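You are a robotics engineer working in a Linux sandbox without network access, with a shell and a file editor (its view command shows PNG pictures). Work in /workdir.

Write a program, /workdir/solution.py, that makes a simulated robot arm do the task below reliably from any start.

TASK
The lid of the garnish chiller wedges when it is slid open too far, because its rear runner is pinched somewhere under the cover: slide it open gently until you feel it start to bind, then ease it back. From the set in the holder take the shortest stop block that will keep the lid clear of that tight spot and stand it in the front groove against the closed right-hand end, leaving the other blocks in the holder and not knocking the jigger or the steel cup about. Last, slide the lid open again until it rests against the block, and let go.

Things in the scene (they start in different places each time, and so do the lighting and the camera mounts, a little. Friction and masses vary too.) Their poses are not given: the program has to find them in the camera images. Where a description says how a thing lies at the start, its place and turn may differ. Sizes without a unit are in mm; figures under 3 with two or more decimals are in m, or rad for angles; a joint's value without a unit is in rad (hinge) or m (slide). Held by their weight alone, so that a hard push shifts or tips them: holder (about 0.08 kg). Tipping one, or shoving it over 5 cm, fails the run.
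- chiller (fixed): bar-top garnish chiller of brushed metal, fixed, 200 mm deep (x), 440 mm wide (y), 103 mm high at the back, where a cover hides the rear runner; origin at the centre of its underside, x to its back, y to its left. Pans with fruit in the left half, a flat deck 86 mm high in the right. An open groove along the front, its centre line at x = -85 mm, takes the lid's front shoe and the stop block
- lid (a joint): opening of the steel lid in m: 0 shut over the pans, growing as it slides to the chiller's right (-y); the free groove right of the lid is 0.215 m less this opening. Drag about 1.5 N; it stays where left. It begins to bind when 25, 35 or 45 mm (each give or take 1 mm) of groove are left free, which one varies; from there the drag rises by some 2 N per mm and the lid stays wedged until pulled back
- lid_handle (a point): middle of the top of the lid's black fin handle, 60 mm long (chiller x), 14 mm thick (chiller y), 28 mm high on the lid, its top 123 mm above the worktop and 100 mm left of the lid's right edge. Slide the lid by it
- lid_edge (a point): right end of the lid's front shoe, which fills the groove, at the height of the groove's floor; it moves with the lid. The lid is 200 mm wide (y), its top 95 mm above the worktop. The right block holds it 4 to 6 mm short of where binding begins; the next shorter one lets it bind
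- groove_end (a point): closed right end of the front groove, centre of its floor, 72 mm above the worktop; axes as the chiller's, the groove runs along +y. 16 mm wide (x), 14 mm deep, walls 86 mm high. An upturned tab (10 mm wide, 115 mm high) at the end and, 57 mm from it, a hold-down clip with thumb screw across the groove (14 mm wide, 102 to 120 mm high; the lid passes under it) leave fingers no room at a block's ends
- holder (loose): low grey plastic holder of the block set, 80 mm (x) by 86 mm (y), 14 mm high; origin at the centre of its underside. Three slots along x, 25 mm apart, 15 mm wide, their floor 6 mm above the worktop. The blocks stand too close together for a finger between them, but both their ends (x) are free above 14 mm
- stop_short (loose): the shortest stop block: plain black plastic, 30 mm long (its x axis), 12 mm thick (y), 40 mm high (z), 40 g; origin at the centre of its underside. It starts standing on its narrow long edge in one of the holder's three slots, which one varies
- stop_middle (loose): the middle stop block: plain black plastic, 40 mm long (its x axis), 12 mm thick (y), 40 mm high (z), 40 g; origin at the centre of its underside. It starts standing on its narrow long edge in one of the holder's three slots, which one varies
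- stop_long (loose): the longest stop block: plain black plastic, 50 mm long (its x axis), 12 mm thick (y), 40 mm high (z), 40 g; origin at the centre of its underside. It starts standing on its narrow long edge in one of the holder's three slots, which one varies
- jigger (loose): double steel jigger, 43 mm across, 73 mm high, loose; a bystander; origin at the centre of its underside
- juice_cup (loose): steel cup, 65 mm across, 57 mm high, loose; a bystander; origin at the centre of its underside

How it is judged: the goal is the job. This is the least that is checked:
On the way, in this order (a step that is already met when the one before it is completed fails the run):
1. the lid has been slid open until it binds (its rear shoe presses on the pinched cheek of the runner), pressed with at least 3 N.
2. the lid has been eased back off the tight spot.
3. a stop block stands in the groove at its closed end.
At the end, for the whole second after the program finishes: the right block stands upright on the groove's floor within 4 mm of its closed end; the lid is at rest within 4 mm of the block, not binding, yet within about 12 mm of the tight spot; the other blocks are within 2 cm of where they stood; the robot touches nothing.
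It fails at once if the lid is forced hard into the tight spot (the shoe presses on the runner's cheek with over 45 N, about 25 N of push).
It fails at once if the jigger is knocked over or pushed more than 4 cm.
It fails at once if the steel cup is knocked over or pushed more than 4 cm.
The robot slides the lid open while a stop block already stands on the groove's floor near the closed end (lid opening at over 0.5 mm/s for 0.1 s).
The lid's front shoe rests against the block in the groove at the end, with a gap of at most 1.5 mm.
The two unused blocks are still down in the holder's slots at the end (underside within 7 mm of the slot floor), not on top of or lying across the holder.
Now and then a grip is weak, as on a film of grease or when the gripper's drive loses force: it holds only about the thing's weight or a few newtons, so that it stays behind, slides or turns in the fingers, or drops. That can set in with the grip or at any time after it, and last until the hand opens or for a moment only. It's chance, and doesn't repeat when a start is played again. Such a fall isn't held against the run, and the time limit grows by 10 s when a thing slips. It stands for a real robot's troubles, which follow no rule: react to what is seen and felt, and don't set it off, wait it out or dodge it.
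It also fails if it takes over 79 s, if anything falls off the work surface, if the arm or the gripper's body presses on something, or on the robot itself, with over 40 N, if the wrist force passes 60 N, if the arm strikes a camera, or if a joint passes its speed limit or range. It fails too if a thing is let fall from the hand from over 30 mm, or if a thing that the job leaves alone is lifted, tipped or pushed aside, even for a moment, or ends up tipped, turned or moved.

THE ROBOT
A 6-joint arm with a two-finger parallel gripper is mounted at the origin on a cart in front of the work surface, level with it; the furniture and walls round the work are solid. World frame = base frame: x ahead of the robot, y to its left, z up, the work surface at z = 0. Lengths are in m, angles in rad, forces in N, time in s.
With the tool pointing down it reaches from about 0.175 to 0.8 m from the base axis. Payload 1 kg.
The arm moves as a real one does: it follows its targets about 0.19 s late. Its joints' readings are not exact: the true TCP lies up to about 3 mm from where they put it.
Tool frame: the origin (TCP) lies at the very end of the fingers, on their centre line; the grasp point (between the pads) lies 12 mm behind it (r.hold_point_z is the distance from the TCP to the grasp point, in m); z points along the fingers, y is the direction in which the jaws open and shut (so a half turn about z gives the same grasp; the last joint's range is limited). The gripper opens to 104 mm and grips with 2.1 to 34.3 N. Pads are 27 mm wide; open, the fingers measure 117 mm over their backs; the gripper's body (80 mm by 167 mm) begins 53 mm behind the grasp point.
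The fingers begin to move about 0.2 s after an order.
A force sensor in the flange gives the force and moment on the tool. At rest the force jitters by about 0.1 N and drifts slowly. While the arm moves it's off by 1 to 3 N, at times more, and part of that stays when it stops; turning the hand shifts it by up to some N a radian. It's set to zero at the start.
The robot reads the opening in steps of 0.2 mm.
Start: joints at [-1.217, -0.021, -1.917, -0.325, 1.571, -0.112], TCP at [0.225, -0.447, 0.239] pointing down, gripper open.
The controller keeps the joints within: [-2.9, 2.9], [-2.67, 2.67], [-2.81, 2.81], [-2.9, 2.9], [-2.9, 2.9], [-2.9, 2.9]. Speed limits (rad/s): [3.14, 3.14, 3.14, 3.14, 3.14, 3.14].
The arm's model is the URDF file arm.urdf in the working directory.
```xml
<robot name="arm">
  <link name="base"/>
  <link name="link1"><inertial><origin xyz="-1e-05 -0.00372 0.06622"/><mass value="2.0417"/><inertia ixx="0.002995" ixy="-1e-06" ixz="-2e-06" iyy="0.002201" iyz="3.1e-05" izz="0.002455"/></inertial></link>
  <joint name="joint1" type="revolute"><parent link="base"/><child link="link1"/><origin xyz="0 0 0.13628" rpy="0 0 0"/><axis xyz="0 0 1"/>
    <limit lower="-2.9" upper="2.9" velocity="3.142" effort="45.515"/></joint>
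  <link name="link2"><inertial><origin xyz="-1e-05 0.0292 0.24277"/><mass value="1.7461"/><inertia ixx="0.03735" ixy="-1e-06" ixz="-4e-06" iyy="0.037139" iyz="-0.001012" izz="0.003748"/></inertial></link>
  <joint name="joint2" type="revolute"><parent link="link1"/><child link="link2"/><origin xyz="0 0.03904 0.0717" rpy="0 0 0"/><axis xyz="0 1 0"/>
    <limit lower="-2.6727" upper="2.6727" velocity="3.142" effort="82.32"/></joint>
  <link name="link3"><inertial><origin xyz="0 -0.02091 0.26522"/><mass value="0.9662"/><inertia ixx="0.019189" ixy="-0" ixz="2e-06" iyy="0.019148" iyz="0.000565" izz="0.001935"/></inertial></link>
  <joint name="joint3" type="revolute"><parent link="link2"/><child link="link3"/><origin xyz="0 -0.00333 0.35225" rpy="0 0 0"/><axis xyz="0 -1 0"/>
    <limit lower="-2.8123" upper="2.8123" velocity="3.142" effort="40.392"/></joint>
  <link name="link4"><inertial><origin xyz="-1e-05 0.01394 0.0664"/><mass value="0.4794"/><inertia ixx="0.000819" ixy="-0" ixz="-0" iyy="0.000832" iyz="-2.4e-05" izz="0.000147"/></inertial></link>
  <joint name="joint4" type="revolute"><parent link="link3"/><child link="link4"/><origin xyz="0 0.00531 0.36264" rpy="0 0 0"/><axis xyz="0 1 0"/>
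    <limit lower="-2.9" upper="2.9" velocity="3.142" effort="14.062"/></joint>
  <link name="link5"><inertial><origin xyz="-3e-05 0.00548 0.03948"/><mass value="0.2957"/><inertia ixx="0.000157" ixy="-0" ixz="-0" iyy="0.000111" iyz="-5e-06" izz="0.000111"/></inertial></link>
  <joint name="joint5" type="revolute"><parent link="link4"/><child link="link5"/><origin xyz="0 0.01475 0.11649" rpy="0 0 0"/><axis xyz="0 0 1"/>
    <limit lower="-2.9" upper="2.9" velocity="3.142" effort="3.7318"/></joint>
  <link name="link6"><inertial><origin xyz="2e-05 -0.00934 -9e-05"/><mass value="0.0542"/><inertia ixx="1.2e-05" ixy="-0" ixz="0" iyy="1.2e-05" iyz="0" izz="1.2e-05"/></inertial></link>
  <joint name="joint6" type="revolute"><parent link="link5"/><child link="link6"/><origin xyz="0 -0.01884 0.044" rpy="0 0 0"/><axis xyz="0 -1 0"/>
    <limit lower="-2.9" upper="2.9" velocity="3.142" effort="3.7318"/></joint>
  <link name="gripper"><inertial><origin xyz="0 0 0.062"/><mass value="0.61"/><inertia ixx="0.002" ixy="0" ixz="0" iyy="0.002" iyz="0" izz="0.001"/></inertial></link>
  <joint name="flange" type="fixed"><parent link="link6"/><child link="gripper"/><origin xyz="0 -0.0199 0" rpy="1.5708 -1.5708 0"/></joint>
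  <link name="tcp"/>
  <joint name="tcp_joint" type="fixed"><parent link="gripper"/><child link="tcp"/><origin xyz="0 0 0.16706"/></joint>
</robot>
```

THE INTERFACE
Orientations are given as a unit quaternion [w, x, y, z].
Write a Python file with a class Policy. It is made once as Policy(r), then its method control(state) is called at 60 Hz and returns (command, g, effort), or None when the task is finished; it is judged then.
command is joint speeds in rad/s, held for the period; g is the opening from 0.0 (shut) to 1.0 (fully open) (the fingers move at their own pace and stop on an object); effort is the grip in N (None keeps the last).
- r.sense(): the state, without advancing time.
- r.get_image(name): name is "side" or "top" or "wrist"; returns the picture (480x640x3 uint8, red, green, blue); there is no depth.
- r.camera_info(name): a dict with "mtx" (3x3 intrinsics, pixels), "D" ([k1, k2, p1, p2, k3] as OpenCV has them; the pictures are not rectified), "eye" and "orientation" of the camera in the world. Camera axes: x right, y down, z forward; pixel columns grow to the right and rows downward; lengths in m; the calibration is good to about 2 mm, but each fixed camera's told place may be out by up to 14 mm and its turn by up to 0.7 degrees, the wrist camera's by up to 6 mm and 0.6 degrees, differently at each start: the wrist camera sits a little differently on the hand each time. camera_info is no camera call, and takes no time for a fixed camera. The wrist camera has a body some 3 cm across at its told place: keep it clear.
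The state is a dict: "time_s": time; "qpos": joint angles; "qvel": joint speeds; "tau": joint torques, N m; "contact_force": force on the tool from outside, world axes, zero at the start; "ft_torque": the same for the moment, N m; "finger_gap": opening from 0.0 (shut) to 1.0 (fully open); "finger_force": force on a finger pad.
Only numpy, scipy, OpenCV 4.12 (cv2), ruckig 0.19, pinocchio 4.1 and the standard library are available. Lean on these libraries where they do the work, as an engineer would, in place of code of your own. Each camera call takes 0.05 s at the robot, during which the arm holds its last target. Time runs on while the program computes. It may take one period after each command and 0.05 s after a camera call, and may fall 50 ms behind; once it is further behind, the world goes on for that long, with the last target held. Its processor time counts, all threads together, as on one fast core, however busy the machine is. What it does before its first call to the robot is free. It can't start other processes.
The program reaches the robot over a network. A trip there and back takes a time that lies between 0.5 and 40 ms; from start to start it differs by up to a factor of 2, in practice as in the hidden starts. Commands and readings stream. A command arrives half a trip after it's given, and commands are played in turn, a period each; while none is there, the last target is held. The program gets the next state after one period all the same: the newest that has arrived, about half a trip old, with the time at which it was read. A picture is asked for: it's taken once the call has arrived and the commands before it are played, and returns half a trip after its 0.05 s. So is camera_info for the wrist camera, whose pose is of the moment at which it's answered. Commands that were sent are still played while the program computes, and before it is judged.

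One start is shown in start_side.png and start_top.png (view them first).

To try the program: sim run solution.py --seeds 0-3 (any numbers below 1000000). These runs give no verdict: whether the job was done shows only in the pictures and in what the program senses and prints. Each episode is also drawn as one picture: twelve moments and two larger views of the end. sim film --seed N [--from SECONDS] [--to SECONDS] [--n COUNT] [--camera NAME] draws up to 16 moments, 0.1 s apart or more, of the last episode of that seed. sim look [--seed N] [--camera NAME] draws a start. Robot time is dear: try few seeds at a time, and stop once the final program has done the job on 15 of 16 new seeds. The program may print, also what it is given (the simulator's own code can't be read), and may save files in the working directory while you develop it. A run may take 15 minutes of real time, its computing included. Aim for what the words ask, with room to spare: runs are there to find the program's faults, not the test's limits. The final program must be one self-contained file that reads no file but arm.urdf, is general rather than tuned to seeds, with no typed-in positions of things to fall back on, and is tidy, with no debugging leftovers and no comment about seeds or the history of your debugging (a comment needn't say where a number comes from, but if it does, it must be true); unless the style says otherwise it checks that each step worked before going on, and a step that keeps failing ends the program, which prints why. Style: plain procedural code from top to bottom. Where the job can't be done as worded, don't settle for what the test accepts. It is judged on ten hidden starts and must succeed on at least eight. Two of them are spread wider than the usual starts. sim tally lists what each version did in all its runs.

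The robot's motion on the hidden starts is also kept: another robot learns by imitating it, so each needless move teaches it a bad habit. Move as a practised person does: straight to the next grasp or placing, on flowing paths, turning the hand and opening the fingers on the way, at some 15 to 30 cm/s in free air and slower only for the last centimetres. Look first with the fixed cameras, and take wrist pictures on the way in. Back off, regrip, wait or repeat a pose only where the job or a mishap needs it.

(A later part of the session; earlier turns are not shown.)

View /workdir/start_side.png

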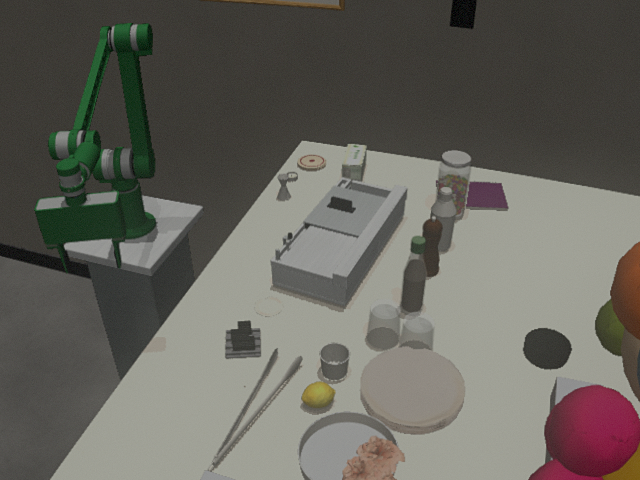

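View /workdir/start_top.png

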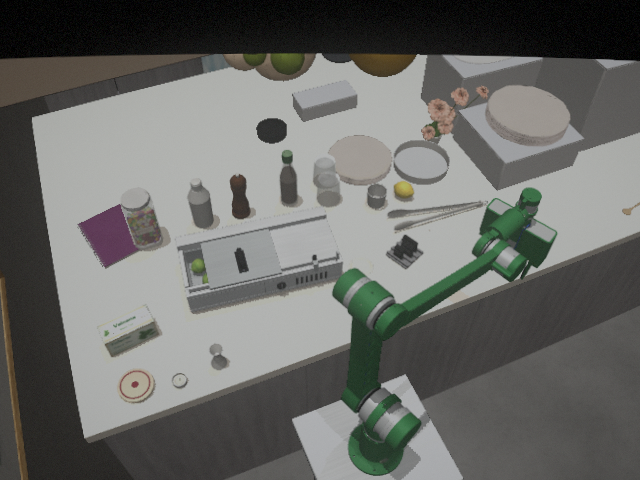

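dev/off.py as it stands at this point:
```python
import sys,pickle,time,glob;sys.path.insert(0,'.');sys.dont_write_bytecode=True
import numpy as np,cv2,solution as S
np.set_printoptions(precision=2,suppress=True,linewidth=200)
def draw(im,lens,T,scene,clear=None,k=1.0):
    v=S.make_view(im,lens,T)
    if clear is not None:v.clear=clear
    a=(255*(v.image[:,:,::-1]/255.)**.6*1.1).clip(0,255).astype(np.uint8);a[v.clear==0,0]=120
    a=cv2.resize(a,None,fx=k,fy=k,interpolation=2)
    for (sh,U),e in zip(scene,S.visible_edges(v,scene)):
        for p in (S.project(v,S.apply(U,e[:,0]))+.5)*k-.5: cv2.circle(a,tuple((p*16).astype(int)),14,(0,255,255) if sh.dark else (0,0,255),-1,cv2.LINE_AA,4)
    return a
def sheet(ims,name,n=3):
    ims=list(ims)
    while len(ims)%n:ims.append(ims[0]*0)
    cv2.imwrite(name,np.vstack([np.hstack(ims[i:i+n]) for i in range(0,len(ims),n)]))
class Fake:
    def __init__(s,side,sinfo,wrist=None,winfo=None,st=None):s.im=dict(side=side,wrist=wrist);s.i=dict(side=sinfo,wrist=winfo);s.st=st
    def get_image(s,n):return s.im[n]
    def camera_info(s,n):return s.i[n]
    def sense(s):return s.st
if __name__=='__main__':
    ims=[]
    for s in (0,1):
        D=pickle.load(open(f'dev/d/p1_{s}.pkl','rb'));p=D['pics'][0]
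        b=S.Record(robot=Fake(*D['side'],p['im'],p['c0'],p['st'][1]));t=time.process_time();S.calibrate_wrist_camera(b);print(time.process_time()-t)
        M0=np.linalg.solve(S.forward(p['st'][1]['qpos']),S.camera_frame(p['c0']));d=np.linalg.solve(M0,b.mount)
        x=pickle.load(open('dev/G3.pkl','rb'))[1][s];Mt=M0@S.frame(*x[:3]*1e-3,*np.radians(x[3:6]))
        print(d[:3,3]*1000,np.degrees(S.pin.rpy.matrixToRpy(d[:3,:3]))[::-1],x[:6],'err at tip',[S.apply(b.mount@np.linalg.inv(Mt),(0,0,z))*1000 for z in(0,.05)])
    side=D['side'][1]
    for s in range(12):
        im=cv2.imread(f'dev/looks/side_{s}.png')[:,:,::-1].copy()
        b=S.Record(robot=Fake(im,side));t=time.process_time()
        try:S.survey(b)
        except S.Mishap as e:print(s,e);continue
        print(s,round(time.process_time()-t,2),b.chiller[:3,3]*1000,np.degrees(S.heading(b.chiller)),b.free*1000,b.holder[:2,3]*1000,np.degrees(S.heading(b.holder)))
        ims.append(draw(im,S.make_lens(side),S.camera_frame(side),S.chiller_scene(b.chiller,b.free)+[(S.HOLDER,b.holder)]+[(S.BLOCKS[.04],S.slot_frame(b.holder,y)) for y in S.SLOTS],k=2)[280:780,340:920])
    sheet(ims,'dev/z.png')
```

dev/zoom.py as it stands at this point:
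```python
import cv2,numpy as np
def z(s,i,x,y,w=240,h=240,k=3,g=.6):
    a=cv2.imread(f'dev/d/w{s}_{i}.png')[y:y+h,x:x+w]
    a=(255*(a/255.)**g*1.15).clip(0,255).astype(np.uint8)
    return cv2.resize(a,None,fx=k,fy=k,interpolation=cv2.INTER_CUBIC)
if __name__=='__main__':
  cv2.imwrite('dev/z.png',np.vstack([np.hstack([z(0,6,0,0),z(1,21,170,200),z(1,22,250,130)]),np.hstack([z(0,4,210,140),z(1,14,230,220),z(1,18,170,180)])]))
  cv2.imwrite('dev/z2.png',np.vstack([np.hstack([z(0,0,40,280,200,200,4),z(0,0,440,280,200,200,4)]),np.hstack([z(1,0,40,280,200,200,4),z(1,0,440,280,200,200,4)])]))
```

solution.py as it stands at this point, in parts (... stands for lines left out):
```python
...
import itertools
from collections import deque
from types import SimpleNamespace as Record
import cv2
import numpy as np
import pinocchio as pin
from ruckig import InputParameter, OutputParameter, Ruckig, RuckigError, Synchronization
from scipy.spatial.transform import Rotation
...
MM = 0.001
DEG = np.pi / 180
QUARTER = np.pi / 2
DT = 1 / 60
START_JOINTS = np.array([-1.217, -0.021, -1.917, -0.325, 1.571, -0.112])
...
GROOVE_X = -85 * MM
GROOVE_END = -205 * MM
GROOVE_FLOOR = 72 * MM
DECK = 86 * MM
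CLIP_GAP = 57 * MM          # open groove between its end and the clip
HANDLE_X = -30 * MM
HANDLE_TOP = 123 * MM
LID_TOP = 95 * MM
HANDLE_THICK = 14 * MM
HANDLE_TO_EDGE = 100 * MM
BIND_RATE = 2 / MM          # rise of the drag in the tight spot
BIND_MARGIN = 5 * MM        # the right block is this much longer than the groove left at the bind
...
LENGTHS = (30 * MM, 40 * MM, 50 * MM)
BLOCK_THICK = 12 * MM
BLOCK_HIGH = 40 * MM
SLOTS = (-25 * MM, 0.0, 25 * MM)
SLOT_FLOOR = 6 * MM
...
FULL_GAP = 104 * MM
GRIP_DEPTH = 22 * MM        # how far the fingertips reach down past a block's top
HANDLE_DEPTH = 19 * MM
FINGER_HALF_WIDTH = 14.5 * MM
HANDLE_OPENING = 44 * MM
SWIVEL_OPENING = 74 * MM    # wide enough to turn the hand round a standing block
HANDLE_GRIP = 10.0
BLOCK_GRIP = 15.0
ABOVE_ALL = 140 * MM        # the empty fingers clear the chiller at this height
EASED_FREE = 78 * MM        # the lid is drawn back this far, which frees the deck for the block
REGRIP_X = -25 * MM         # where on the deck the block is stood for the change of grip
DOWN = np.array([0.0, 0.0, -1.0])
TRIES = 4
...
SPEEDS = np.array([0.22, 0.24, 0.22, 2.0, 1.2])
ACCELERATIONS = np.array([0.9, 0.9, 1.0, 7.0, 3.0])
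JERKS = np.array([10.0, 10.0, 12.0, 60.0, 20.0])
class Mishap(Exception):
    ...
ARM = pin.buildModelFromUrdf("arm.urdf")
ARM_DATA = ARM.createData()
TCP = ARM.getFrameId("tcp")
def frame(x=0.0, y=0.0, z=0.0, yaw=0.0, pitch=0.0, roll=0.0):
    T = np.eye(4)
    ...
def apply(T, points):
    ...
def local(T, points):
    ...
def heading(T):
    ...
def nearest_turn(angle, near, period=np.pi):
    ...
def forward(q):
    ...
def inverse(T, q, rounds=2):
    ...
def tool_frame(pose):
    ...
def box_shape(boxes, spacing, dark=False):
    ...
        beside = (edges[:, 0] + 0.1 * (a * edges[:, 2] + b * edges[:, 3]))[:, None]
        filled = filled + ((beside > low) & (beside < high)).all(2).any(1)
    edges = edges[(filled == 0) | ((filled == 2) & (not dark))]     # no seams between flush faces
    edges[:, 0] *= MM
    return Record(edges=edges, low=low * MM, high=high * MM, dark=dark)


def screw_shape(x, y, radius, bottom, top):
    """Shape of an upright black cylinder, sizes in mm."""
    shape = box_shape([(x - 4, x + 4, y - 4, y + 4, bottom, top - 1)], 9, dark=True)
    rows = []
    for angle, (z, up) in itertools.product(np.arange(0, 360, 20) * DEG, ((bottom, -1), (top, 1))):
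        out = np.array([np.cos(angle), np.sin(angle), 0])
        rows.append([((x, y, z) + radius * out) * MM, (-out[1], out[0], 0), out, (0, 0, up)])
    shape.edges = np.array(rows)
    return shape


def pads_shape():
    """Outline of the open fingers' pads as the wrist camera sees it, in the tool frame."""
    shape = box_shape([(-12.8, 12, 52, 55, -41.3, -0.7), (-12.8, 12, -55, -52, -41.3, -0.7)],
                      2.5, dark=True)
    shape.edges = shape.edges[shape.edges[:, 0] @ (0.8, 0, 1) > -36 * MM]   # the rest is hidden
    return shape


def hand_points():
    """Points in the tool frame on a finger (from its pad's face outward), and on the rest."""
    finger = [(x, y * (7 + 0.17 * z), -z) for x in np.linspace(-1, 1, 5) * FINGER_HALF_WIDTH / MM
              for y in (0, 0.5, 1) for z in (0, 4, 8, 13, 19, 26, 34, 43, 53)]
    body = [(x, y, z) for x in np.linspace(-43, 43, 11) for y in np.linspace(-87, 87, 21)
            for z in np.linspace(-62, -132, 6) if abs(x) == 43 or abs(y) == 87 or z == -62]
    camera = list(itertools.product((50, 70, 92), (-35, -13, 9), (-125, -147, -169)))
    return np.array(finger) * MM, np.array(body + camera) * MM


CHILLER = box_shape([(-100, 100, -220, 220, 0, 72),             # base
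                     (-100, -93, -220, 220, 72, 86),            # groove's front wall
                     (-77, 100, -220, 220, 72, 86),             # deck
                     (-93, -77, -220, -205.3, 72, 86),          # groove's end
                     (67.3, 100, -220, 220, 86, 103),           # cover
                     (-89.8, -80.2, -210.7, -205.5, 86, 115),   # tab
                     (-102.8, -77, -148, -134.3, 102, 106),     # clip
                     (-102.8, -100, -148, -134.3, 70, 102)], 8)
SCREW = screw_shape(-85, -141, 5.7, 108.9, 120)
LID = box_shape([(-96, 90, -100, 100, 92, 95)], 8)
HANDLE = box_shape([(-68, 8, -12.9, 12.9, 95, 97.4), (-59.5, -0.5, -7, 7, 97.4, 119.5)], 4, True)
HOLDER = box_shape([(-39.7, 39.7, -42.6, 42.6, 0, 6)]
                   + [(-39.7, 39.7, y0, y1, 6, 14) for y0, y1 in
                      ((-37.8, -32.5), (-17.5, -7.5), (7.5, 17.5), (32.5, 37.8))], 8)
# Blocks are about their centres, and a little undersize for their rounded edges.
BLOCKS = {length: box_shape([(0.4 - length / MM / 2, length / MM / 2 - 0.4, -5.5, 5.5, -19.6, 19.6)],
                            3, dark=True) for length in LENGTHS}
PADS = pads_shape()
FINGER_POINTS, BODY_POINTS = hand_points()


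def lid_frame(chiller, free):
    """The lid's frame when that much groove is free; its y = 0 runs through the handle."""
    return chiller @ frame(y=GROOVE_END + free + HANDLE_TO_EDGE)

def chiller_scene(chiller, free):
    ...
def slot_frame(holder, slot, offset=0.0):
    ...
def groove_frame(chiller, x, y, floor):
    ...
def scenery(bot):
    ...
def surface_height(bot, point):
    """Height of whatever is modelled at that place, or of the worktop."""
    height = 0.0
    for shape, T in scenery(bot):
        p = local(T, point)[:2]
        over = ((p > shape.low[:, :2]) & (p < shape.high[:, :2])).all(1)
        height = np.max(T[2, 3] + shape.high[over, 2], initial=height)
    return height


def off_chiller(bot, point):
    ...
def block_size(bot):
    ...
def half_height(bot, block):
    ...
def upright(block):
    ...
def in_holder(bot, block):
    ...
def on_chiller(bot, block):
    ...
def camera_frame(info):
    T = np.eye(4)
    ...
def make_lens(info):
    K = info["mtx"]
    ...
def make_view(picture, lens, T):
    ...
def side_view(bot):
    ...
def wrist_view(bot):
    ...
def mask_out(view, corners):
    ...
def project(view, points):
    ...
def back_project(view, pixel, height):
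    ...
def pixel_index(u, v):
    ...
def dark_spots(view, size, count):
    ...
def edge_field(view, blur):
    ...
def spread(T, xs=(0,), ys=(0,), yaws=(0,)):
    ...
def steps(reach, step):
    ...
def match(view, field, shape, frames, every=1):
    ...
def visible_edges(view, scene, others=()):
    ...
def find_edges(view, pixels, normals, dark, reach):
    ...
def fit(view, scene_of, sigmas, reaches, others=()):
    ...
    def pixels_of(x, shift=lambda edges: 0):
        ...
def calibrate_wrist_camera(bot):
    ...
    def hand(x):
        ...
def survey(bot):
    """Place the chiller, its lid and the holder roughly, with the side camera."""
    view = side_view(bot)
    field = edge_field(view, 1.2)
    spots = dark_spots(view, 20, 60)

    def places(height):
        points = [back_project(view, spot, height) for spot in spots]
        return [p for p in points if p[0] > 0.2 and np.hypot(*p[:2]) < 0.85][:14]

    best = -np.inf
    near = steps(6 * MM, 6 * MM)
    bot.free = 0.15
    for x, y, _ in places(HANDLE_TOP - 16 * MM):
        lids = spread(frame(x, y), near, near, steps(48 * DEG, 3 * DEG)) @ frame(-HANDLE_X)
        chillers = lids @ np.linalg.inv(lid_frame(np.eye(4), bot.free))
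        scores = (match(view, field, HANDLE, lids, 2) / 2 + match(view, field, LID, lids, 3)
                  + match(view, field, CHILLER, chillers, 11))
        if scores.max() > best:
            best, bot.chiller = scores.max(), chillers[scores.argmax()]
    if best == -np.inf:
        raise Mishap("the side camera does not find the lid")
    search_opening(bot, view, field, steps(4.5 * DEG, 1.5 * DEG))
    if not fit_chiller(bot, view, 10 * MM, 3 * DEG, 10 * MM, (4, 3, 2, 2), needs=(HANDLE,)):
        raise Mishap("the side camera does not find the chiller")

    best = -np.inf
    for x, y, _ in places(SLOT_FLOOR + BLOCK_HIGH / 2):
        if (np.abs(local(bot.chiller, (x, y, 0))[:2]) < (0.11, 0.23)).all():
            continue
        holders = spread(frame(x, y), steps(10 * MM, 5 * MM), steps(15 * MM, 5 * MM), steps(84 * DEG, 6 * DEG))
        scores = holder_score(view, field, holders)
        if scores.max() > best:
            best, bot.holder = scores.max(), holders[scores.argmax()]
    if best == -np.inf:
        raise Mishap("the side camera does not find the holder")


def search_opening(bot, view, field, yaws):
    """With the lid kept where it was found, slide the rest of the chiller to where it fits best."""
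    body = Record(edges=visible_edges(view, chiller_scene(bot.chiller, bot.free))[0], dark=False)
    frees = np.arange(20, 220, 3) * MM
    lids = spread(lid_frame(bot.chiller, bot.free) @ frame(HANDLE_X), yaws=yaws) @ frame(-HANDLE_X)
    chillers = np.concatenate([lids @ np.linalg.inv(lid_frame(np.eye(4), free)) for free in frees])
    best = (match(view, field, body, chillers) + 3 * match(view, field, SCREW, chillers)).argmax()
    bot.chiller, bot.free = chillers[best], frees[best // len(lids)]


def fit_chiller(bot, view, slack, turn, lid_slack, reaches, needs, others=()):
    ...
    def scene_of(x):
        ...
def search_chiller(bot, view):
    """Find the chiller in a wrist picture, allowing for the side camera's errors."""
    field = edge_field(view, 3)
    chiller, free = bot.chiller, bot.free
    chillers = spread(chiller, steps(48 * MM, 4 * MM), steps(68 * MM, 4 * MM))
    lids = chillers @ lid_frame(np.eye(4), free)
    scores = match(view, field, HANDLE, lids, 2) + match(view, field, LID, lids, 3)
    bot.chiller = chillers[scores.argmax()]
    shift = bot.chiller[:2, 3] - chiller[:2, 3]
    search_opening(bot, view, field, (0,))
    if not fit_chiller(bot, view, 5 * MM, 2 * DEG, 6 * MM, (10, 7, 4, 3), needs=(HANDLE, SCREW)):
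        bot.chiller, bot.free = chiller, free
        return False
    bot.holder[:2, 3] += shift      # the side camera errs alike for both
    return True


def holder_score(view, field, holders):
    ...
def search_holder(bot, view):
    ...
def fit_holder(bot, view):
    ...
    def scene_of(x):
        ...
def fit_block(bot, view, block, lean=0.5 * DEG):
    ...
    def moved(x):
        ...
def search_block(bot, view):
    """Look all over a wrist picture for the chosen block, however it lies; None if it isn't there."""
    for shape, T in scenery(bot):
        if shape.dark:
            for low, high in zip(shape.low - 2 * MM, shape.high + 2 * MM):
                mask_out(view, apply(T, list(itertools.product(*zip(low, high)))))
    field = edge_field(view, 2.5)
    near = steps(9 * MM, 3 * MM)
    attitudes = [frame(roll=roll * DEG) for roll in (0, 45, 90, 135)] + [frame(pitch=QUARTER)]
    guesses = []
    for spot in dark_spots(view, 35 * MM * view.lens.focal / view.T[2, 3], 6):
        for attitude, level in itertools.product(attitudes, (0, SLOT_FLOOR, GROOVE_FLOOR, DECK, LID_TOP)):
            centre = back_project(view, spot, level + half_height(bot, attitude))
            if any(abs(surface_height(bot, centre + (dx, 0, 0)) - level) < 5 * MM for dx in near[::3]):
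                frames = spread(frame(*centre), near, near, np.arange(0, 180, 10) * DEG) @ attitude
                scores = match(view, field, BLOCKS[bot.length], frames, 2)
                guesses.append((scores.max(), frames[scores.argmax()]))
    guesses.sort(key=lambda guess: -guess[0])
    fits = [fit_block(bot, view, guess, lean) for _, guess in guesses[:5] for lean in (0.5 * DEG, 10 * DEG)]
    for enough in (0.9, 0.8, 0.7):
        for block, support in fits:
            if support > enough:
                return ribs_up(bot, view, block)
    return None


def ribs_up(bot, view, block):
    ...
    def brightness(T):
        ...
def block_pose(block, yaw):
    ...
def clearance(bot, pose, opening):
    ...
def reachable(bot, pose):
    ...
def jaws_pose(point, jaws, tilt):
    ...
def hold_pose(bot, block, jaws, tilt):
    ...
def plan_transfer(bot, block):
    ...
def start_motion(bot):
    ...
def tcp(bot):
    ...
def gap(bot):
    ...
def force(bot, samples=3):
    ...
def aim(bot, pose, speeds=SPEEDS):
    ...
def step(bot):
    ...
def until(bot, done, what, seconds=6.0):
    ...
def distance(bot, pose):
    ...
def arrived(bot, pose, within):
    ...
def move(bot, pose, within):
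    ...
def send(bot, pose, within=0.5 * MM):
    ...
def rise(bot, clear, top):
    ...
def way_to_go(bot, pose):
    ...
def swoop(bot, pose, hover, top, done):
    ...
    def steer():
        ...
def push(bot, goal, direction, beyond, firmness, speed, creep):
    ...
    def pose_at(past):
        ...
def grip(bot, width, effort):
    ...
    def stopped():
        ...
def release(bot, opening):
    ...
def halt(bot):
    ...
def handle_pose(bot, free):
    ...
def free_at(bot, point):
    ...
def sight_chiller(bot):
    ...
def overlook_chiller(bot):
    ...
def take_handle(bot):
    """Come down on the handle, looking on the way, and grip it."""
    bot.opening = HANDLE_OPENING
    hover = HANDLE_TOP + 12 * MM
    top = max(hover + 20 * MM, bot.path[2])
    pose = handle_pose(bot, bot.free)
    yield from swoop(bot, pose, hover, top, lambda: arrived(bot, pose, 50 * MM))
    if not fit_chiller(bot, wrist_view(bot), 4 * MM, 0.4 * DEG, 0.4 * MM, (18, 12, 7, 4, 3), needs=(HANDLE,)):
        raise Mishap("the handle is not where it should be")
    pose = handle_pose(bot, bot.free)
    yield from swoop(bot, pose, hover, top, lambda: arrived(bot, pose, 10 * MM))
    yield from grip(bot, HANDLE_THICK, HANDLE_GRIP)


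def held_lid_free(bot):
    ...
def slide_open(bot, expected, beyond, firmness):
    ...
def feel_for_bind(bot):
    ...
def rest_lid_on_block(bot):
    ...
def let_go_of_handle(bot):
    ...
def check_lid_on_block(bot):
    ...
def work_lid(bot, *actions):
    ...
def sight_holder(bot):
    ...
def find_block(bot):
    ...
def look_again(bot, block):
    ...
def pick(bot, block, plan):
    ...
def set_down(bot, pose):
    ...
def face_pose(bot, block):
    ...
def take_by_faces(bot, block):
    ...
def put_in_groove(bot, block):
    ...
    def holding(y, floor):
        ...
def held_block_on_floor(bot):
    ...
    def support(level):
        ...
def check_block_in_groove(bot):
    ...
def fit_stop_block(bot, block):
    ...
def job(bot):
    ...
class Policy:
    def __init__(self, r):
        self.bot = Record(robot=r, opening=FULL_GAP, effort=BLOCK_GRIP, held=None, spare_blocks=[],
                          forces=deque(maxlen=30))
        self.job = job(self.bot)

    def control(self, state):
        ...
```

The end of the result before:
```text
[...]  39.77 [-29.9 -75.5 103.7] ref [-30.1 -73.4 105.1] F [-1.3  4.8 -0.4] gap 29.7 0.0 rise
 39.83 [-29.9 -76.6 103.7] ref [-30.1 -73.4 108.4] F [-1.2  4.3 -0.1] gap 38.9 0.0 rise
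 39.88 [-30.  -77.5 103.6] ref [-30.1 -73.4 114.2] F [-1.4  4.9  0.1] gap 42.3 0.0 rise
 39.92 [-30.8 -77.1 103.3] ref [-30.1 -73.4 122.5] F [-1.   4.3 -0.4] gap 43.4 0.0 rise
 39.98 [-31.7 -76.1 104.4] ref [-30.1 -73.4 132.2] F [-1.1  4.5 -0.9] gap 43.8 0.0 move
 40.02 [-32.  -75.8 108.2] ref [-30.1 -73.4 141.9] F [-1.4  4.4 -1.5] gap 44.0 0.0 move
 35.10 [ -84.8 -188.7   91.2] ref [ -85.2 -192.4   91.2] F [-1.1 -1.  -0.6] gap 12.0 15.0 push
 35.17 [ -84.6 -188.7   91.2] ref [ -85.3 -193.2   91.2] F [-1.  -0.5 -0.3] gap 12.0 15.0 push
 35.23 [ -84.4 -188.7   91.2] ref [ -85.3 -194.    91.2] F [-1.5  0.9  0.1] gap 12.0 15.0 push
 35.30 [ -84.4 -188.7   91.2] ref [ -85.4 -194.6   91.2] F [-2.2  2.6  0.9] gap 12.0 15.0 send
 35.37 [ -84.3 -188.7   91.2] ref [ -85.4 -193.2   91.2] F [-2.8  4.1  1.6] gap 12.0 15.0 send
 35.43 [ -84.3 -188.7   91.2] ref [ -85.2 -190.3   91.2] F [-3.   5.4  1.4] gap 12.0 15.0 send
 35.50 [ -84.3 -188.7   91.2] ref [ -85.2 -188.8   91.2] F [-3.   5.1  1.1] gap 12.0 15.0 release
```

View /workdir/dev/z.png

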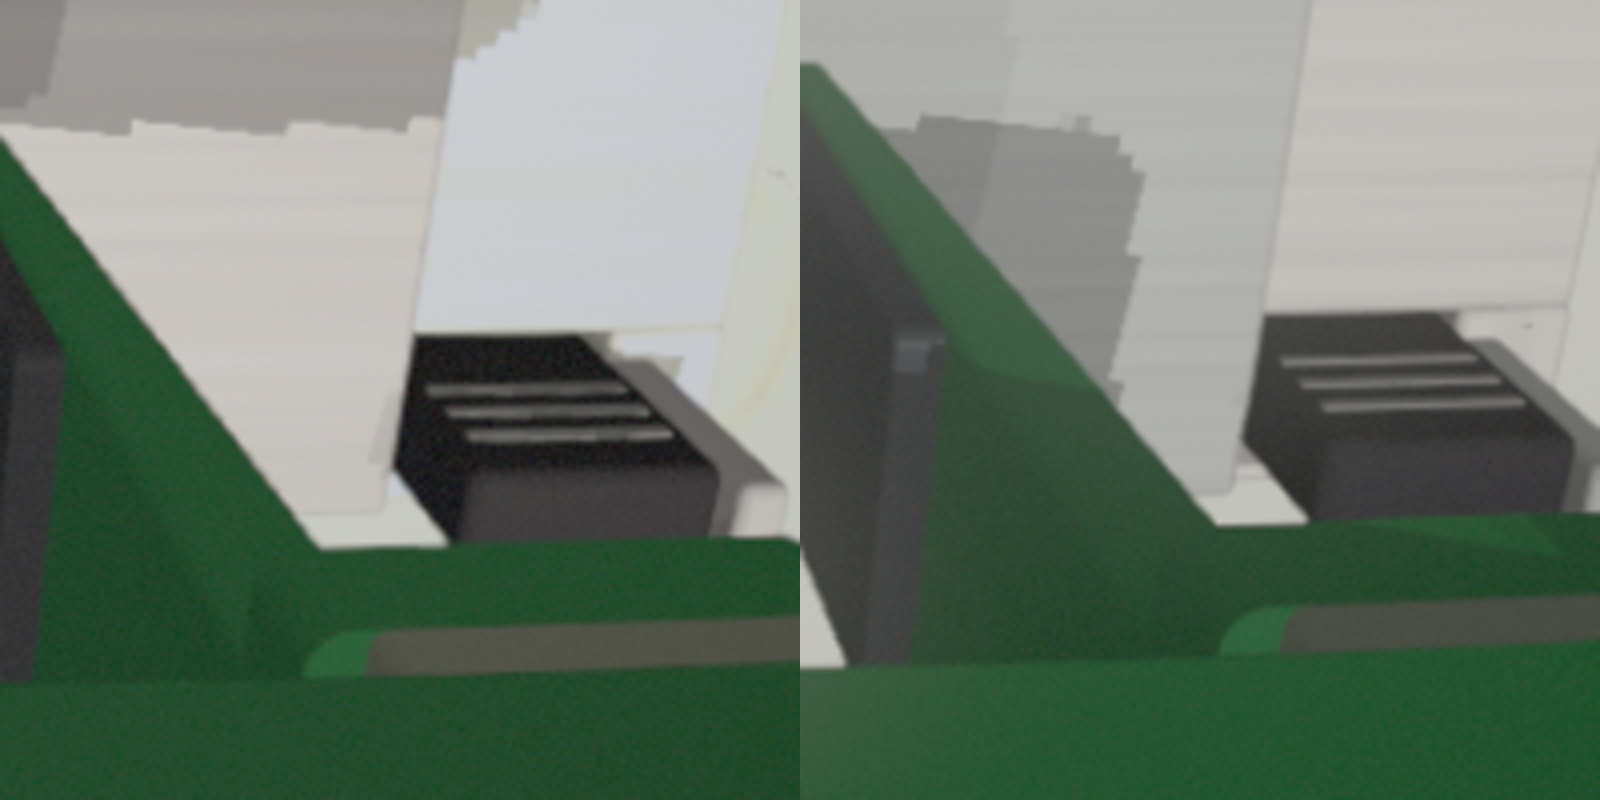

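```bash
cd /workdir; python3 - <<'E'
s=open('solution.py').read()
def rep(a,b):
    global s
    assert s.count(a)>=1,a
    s=s.replace(a,b)
def between(a,b,new):
    global s
    i=s.index(a);j=s.index(b,i);s=s[:i]+new+s[j:]
between("def screw_shape","def pads_shape",'''def cylinder_shape(x, y, radius, bottom, top):
    """Shape of a dark upright cylinder, sizes in mm."""
    def out(angle):
        return np.array([np.cos(angle), np.sin(angle), 0])

    half = 0.7 * radius
    shape = box_shape([(x - half, x + half, y - half, y + half, bottom + 1, top - 1)], 9, dark=True)
    rows = []
    for angle in np.arange(0, 360, 20) * DEG:
        foot = (x, y, 0) + radius * out(angle)
        rows += [[foot + (0, 0, z), out(angle + QUARTER), out(angle), (0, 0, up)]
                 for z, up in ((bottom, -1), (top, 1))]
        rows += [[foot + (0, 0, z), (0, 0, 1), out(angle - 10 * DEG), out(angle + 10 * DEG)]
                 for z in np.arange(bottom + 5, top, 10)]
    shape.edges = np.array(rows) * np.array([MM, 1, 1, 1])[:, None]
    return shape


''')
rep("SCREW = screw_shape(-85, -141, 5.7, 108.9, 120)","SCREW = cylinder_shape(-85, -141, 5.7, 108.9, 120)")
rep("PADS = pads_shape()\n","CUP = cylinder_shape(0, 0, 31, 0, 57)\nCUP_BOUNDS = box_shape([(-40, 40, -40, 40, 0, 60)], 50)     # with room for the side camera's error\nPADS = pads_shape()\n")
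between("    best = -np.inf\n    for x, y, _ in places(SLOT_FLOOR","def search_opening",'''    def best_frame(score, height, xs, ys, yaws):
        frames = np.concatenate([spread(frame(x, y), xs, ys, yaws) for x, y, _ in places(height)
                                 if off_chiller(bot, (x, y, 0)) > 15 * MM] or [np.empty((0, 4, 4))])
        if not len(frames):
            raise Mishap("the side camera finds nothing beside the chiller")
        return frames[score(frames).argmax()]

    bot.holder = best_frame(lambda frames: holder_score(view, field, frames), SLOT_FLOOR + BLOCK_HIGH / 2,
                            steps(10 * MM, 5 * MM), steps(15 * MM, 5 * MM), steps(84 * DEG, 6 * DEG))
    bot.cup = best_frame(lambda frames: match(view, field, CUP, frames), 30 * MM,
                         steps(21 * MM, 3 * MM), steps(35 * MM, 5 * MM), (0,))


''')
rep("    bot.holder[:2, 3] += shift      # the side camera errs alike for both\n","    bot.holder[:2, 3] += shift      # the side camera errs alike for all three\n    bot.cup[:2, 3] += shift\n")
rep('''    for shape, T in scenery(bot):
        p = local(T, points)[:, None]''','''    for shape, T in scenery(bot) + [(CUP_BOUNDS, bot.cup)]:
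        p = local(T, points)[:, None]''')
rep('''    if not fit_chiller(bot, wrist_view(bot), 4 * MM, 0.4 * DEG, 0.4 * MM, (18, 12, 7, 4, 3), needs=(HANDLE,)):
''','''    # Until the lid is moved, its opening is known better than the chiller's place; afterwards less well.
    slack, lid_slack = (1.5 * MM, 4 * MM) if bot.lid_moved else (4 * MM, 0.4 * MM)
    if not fit_chiller(bot, wrist_view(bot), slack, 0.4 * DEG, lid_slack, (18, 12, 7, 4, 3), needs=(HANDLE,)):
''')
rep("    yield from grip(bot, HANDLE_THICK, HANDLE_GRIP)\n","    bot.lid_moved = True\n    yield from grip(bot, HANDLE_THICK, HANDLE_GRIP)\n")
rep("spare_blocks=[],\n                          ","spare_blocks=[],\n                          lid_moved=False, ")
rep('''    for enough in (0.9, 0.8, 0.7):
        for block, support in fits:
            if support > enough:
                return ribs_up(bot, view, block)
    return None
''','''    for enough in (0.92, 0.82, 0.7):
        for block, support in fits:
            if support > enough and looks_black(bot, view, block):
                return ribs_up(bot, view, block)
    return None


def looks_black(bot, view, block):
    """Whether much of the outline is in view, and what it holds is darker than a shadow would be."""
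    shape = BLOCKS[bot.length]
    outline = visible_edges(view, [(shape, block)], scenery(bot))[0][:, 0]
    if len(outline) < 0.2 * len(shape.edges):
        return False
    inside, outside = (np.median(view.image[pixel_index(*project(view, apply(block, scale * outline)).T)])
                       for scale in (0.7, 1.4))
    return inside < 0.55 * outside
''')
open('solution.py','w').write(s)
E
cat > dev/sv.py <<'E'
import sys;sys.path.insert(0,'dev')
from off import *
side=pickle.load(open('dev/d/p1_0.pkl','rb'))['side'][1];ims=[]
for s in range(60):
    im=cv2.imread(f'dev/looks/side_{s}.png')[:,:,::-1].copy()
    b=S.Record(robot=Fake(im,side));t=time.process_time()
    try:S.survey(b)
    except S.Mishap as e:print(s,e);continue
    print(s,round(time.process_time()-t,2),(b.chiller[:2,3]*1000).round(),round(np.degrees(S.heading(b.chiller))),round(b.free*1000),(b.holder[:2,3]*1000).round(),round(np.degrees(S.heading(b.holder))),'room',round(S.off_chiller(b,b.holder[:3,3])*1000),'cup',round(np.linalg.norm((b.cup-b.holder)[:2,3])*1000))
    a=draw(im,S.make_lens(side),S.camera_frame(side),S.chiller_scene(b.chiller,b.free)+[(S.HOLDER,b.holder),(S.CUP,b.cup)]+[(S.BLOCKS[.04],S.slot_frame(b.holder,y)) for y in S.SLOTS],k=1.1)[160:440,170:500].copy();cv2.putText(a,str(s),(5,20),0,.7,(255,0,0),2);ims.append(a)
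sheet(ims[:30],'dev/z.png',6);sheet(ims[30:],'dev/z2.png',6)
E
export OMP_NUM_THREADS=1 OPENBLAS_NUM_THREADS=1; python3 dev/sv.py
```

View /workdir/dev/z.png

View /workdir/dev/z2.png

```text
0 0.59 [648. -25.] -11 141 [ 406. -260.] -12 room 109 cup 22
1 0.37 [605.  99.] 9 183 [ 503. -269.] 6 room 141 cup 14
2 0.37 [618.  48.] -9 149 [ 444. -301.] -12 room 153 cup 17
3 0.36 [565. 129.] 1 188 [ 544. -290.] 30 room 198 cup 113
4 0.34 [584.   8.] -12 152 [ 417. -317.] 6 room 132 cup 288
5 0.45 [633.  39.] -5 190 [ 398. -441.] -12 room 294 cup 283
6 0.44 [543. 138.] -3 125 [ 386. -316.] 18 room 243 cup 11
7 0.4 [632. 115.] -8 164 [ 448. -248.] -18 room 168 cup 242
8 0.41 [560.  88.] 6 143 [ 441. -310.] 12 room 174 cup 217
9 0.37 [634. 133.] 6 141 [ 588. -271.] -6 room 178 cup 14
10 0.4 [630.  34.] -12 153 [ 480. -319.] -30 room 156 cup 404
11 0.46 [648.  14.] -12 174 [ 454. -347.] 18 room 175 cup 16
12 0.38 [544.  34.] -8 161 [ 558. -283.] 0 room 92 cup 12
13 0.38 [600.  14.] -5 184 [ 423. -386.] 6 room 198 cup 17
14 0.36 [565. 120.] 6 152 [ 371. -257.] 30 room 189 cup 14
15 0.36 [568.  31.] -10 150 [ 404. -369.] 0 room 202 cup 13
16 0.37 [682. 103.] -6 151 [ 413. -225.] 0 room 189 cup 269
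17 0.36 [513.  26.] -4 178 [ 439. -391.] -6 room 200 cup 268
18 0.34 [557.  72.] -9 130 [ 472. -248.] 0 room 110 cup 219
19 0.38 [509.  10.] -12 172 [ 483. -443.] -6 room 229 cup 19
20 0.39 [554. 104.] 2 168 [ 390. -192.] -12 room 102 cup 13
21 0.36 [661.  36.] -11 144 [ 451. -338.] -6 room 191 cup 17
22 0.37 [558.  91.] 3 155 [ 591. -269.] 30 room 141 cup 165
23 0.4 [599.  76.] -12 143 [ 550. -268.] 30 room 126 cup 14
24 0.4 [556.  13.] 0 150 [ 418. -308.] -6 room 107 cup 17
25 0.48 [621. 135.] -2 203 [ 457. -205.] -12 room 136 cup 18
26 0.37 [523.  94.] 3 124 [ 434. -260.] 24 room 129 cup 13
27 0.39 [495. 124.] -7 126 [ 453. -293.] -12 room 199 cup 230
28 0.43 [603.  66.] -13 189 [ 444. -209.] 0 room 83 cup 249
29 0.38 [521. 108.] -8 189 [ 452. -340.] 0 room 233 cup 183
30 0.41 [614. 139.] 4 144 [ 421. -194.] 0 room 152 cup 10
31 0.32 [589.  70.] -3 142 [ 429. -369.] -48 room 230 cup 257
32 0.37 [507. 124.] -3 153 [ 512. -221.] -24 room 124 cup 141
33 0.41 [595.  47.] -8 152 [ 438. -408.] 0 room 253 cup 505
34 0.42 [487. 148.] 3 170 [ 453. -325.] 0 room 251 cup 209
35 0.42 [512. 111.] 10 194 [ 311. -271.] -18 room 204 cup 333
36 0.36 [567. 126.] -3 142 [ 345. -404.] -18 room 335 cup 359
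37 0.44 [486.  39.] 3 169 [ 449. -371.] -6 room 187 cup 211
38 0.37 [509.  85.] 3 135 [ 479. -215.] 12 room 78 cup 223
39 0.52 [630. 130.] -4 163 [ 518. -192.] 6 room 109 cup 148
40 0.45 [559.  53.] -9 145 [ 450. -423.] 0 room 268 cup 16
41 0.43 [523.  62.] 6 140 [ 417. -293.] -30 room 129 cup 235
42 0.39 [635.  81.] 3 187 [ 438. -313.] -12 room 200 cup 244
43 0.45 [563.  46.] 8 157 [ 440. -422.] 12 room 243 cup 276
44 0.46 [532. 125.] 11 183 [ 427. -254.] 0 room 153 cup 17
45 0.47 [557. -30.] 6 157 [ 427. -319.] -12 room 79 cup 18
46 0.48 [598.  60.] 1 133 [ 406. -351.] -24 room 213 cup 286
47 0.49 [618. 123.] -12 128 [ 370. -436.] -18 room 379 cup 356
48 0.44 [572. 140.] 3 152 [ 394. -377.] -12 room 306 cup 297
49 0.39 [562.  70.] 2 148 [ 417. -339.] 12 room 192 cup 17
50 0.45 [592. 141.] 10 180 [ 453. -233.] -12 room 161 cup 17
51 0.31 [516. -54.] -8 131 [ 415. -380.] 12 room 116 cup 266
52 0.41 [593. 129.] -13 157 [ 449. -211.] 18 room 143 cup 10
53 0.45 [593. 175.] 10 199 [ 382. -245.] 0 room 240 cup 287
54 0.41 [636. 154.] 2 186 [ 357. -305.] -18 room 300 cup 310
55 0.43 [645.  59.] -7 161 [ 588. -265.] 18 room 109 cup 270
56 0.49 [593.  74.] 5 159 [ 439. -273.] 0 room 140 cup 16
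57 0.4 [510. 129.] -3 168 [ 393. -400.] 6 room 314 cup 302
58 0.41 [625. 118.] -6 143 [ 467. -166.] 6 room 84 cup 225
59 0.38 [586.  45.] -4 177 [ 387. -302.] 0 room 159 cup 315
```

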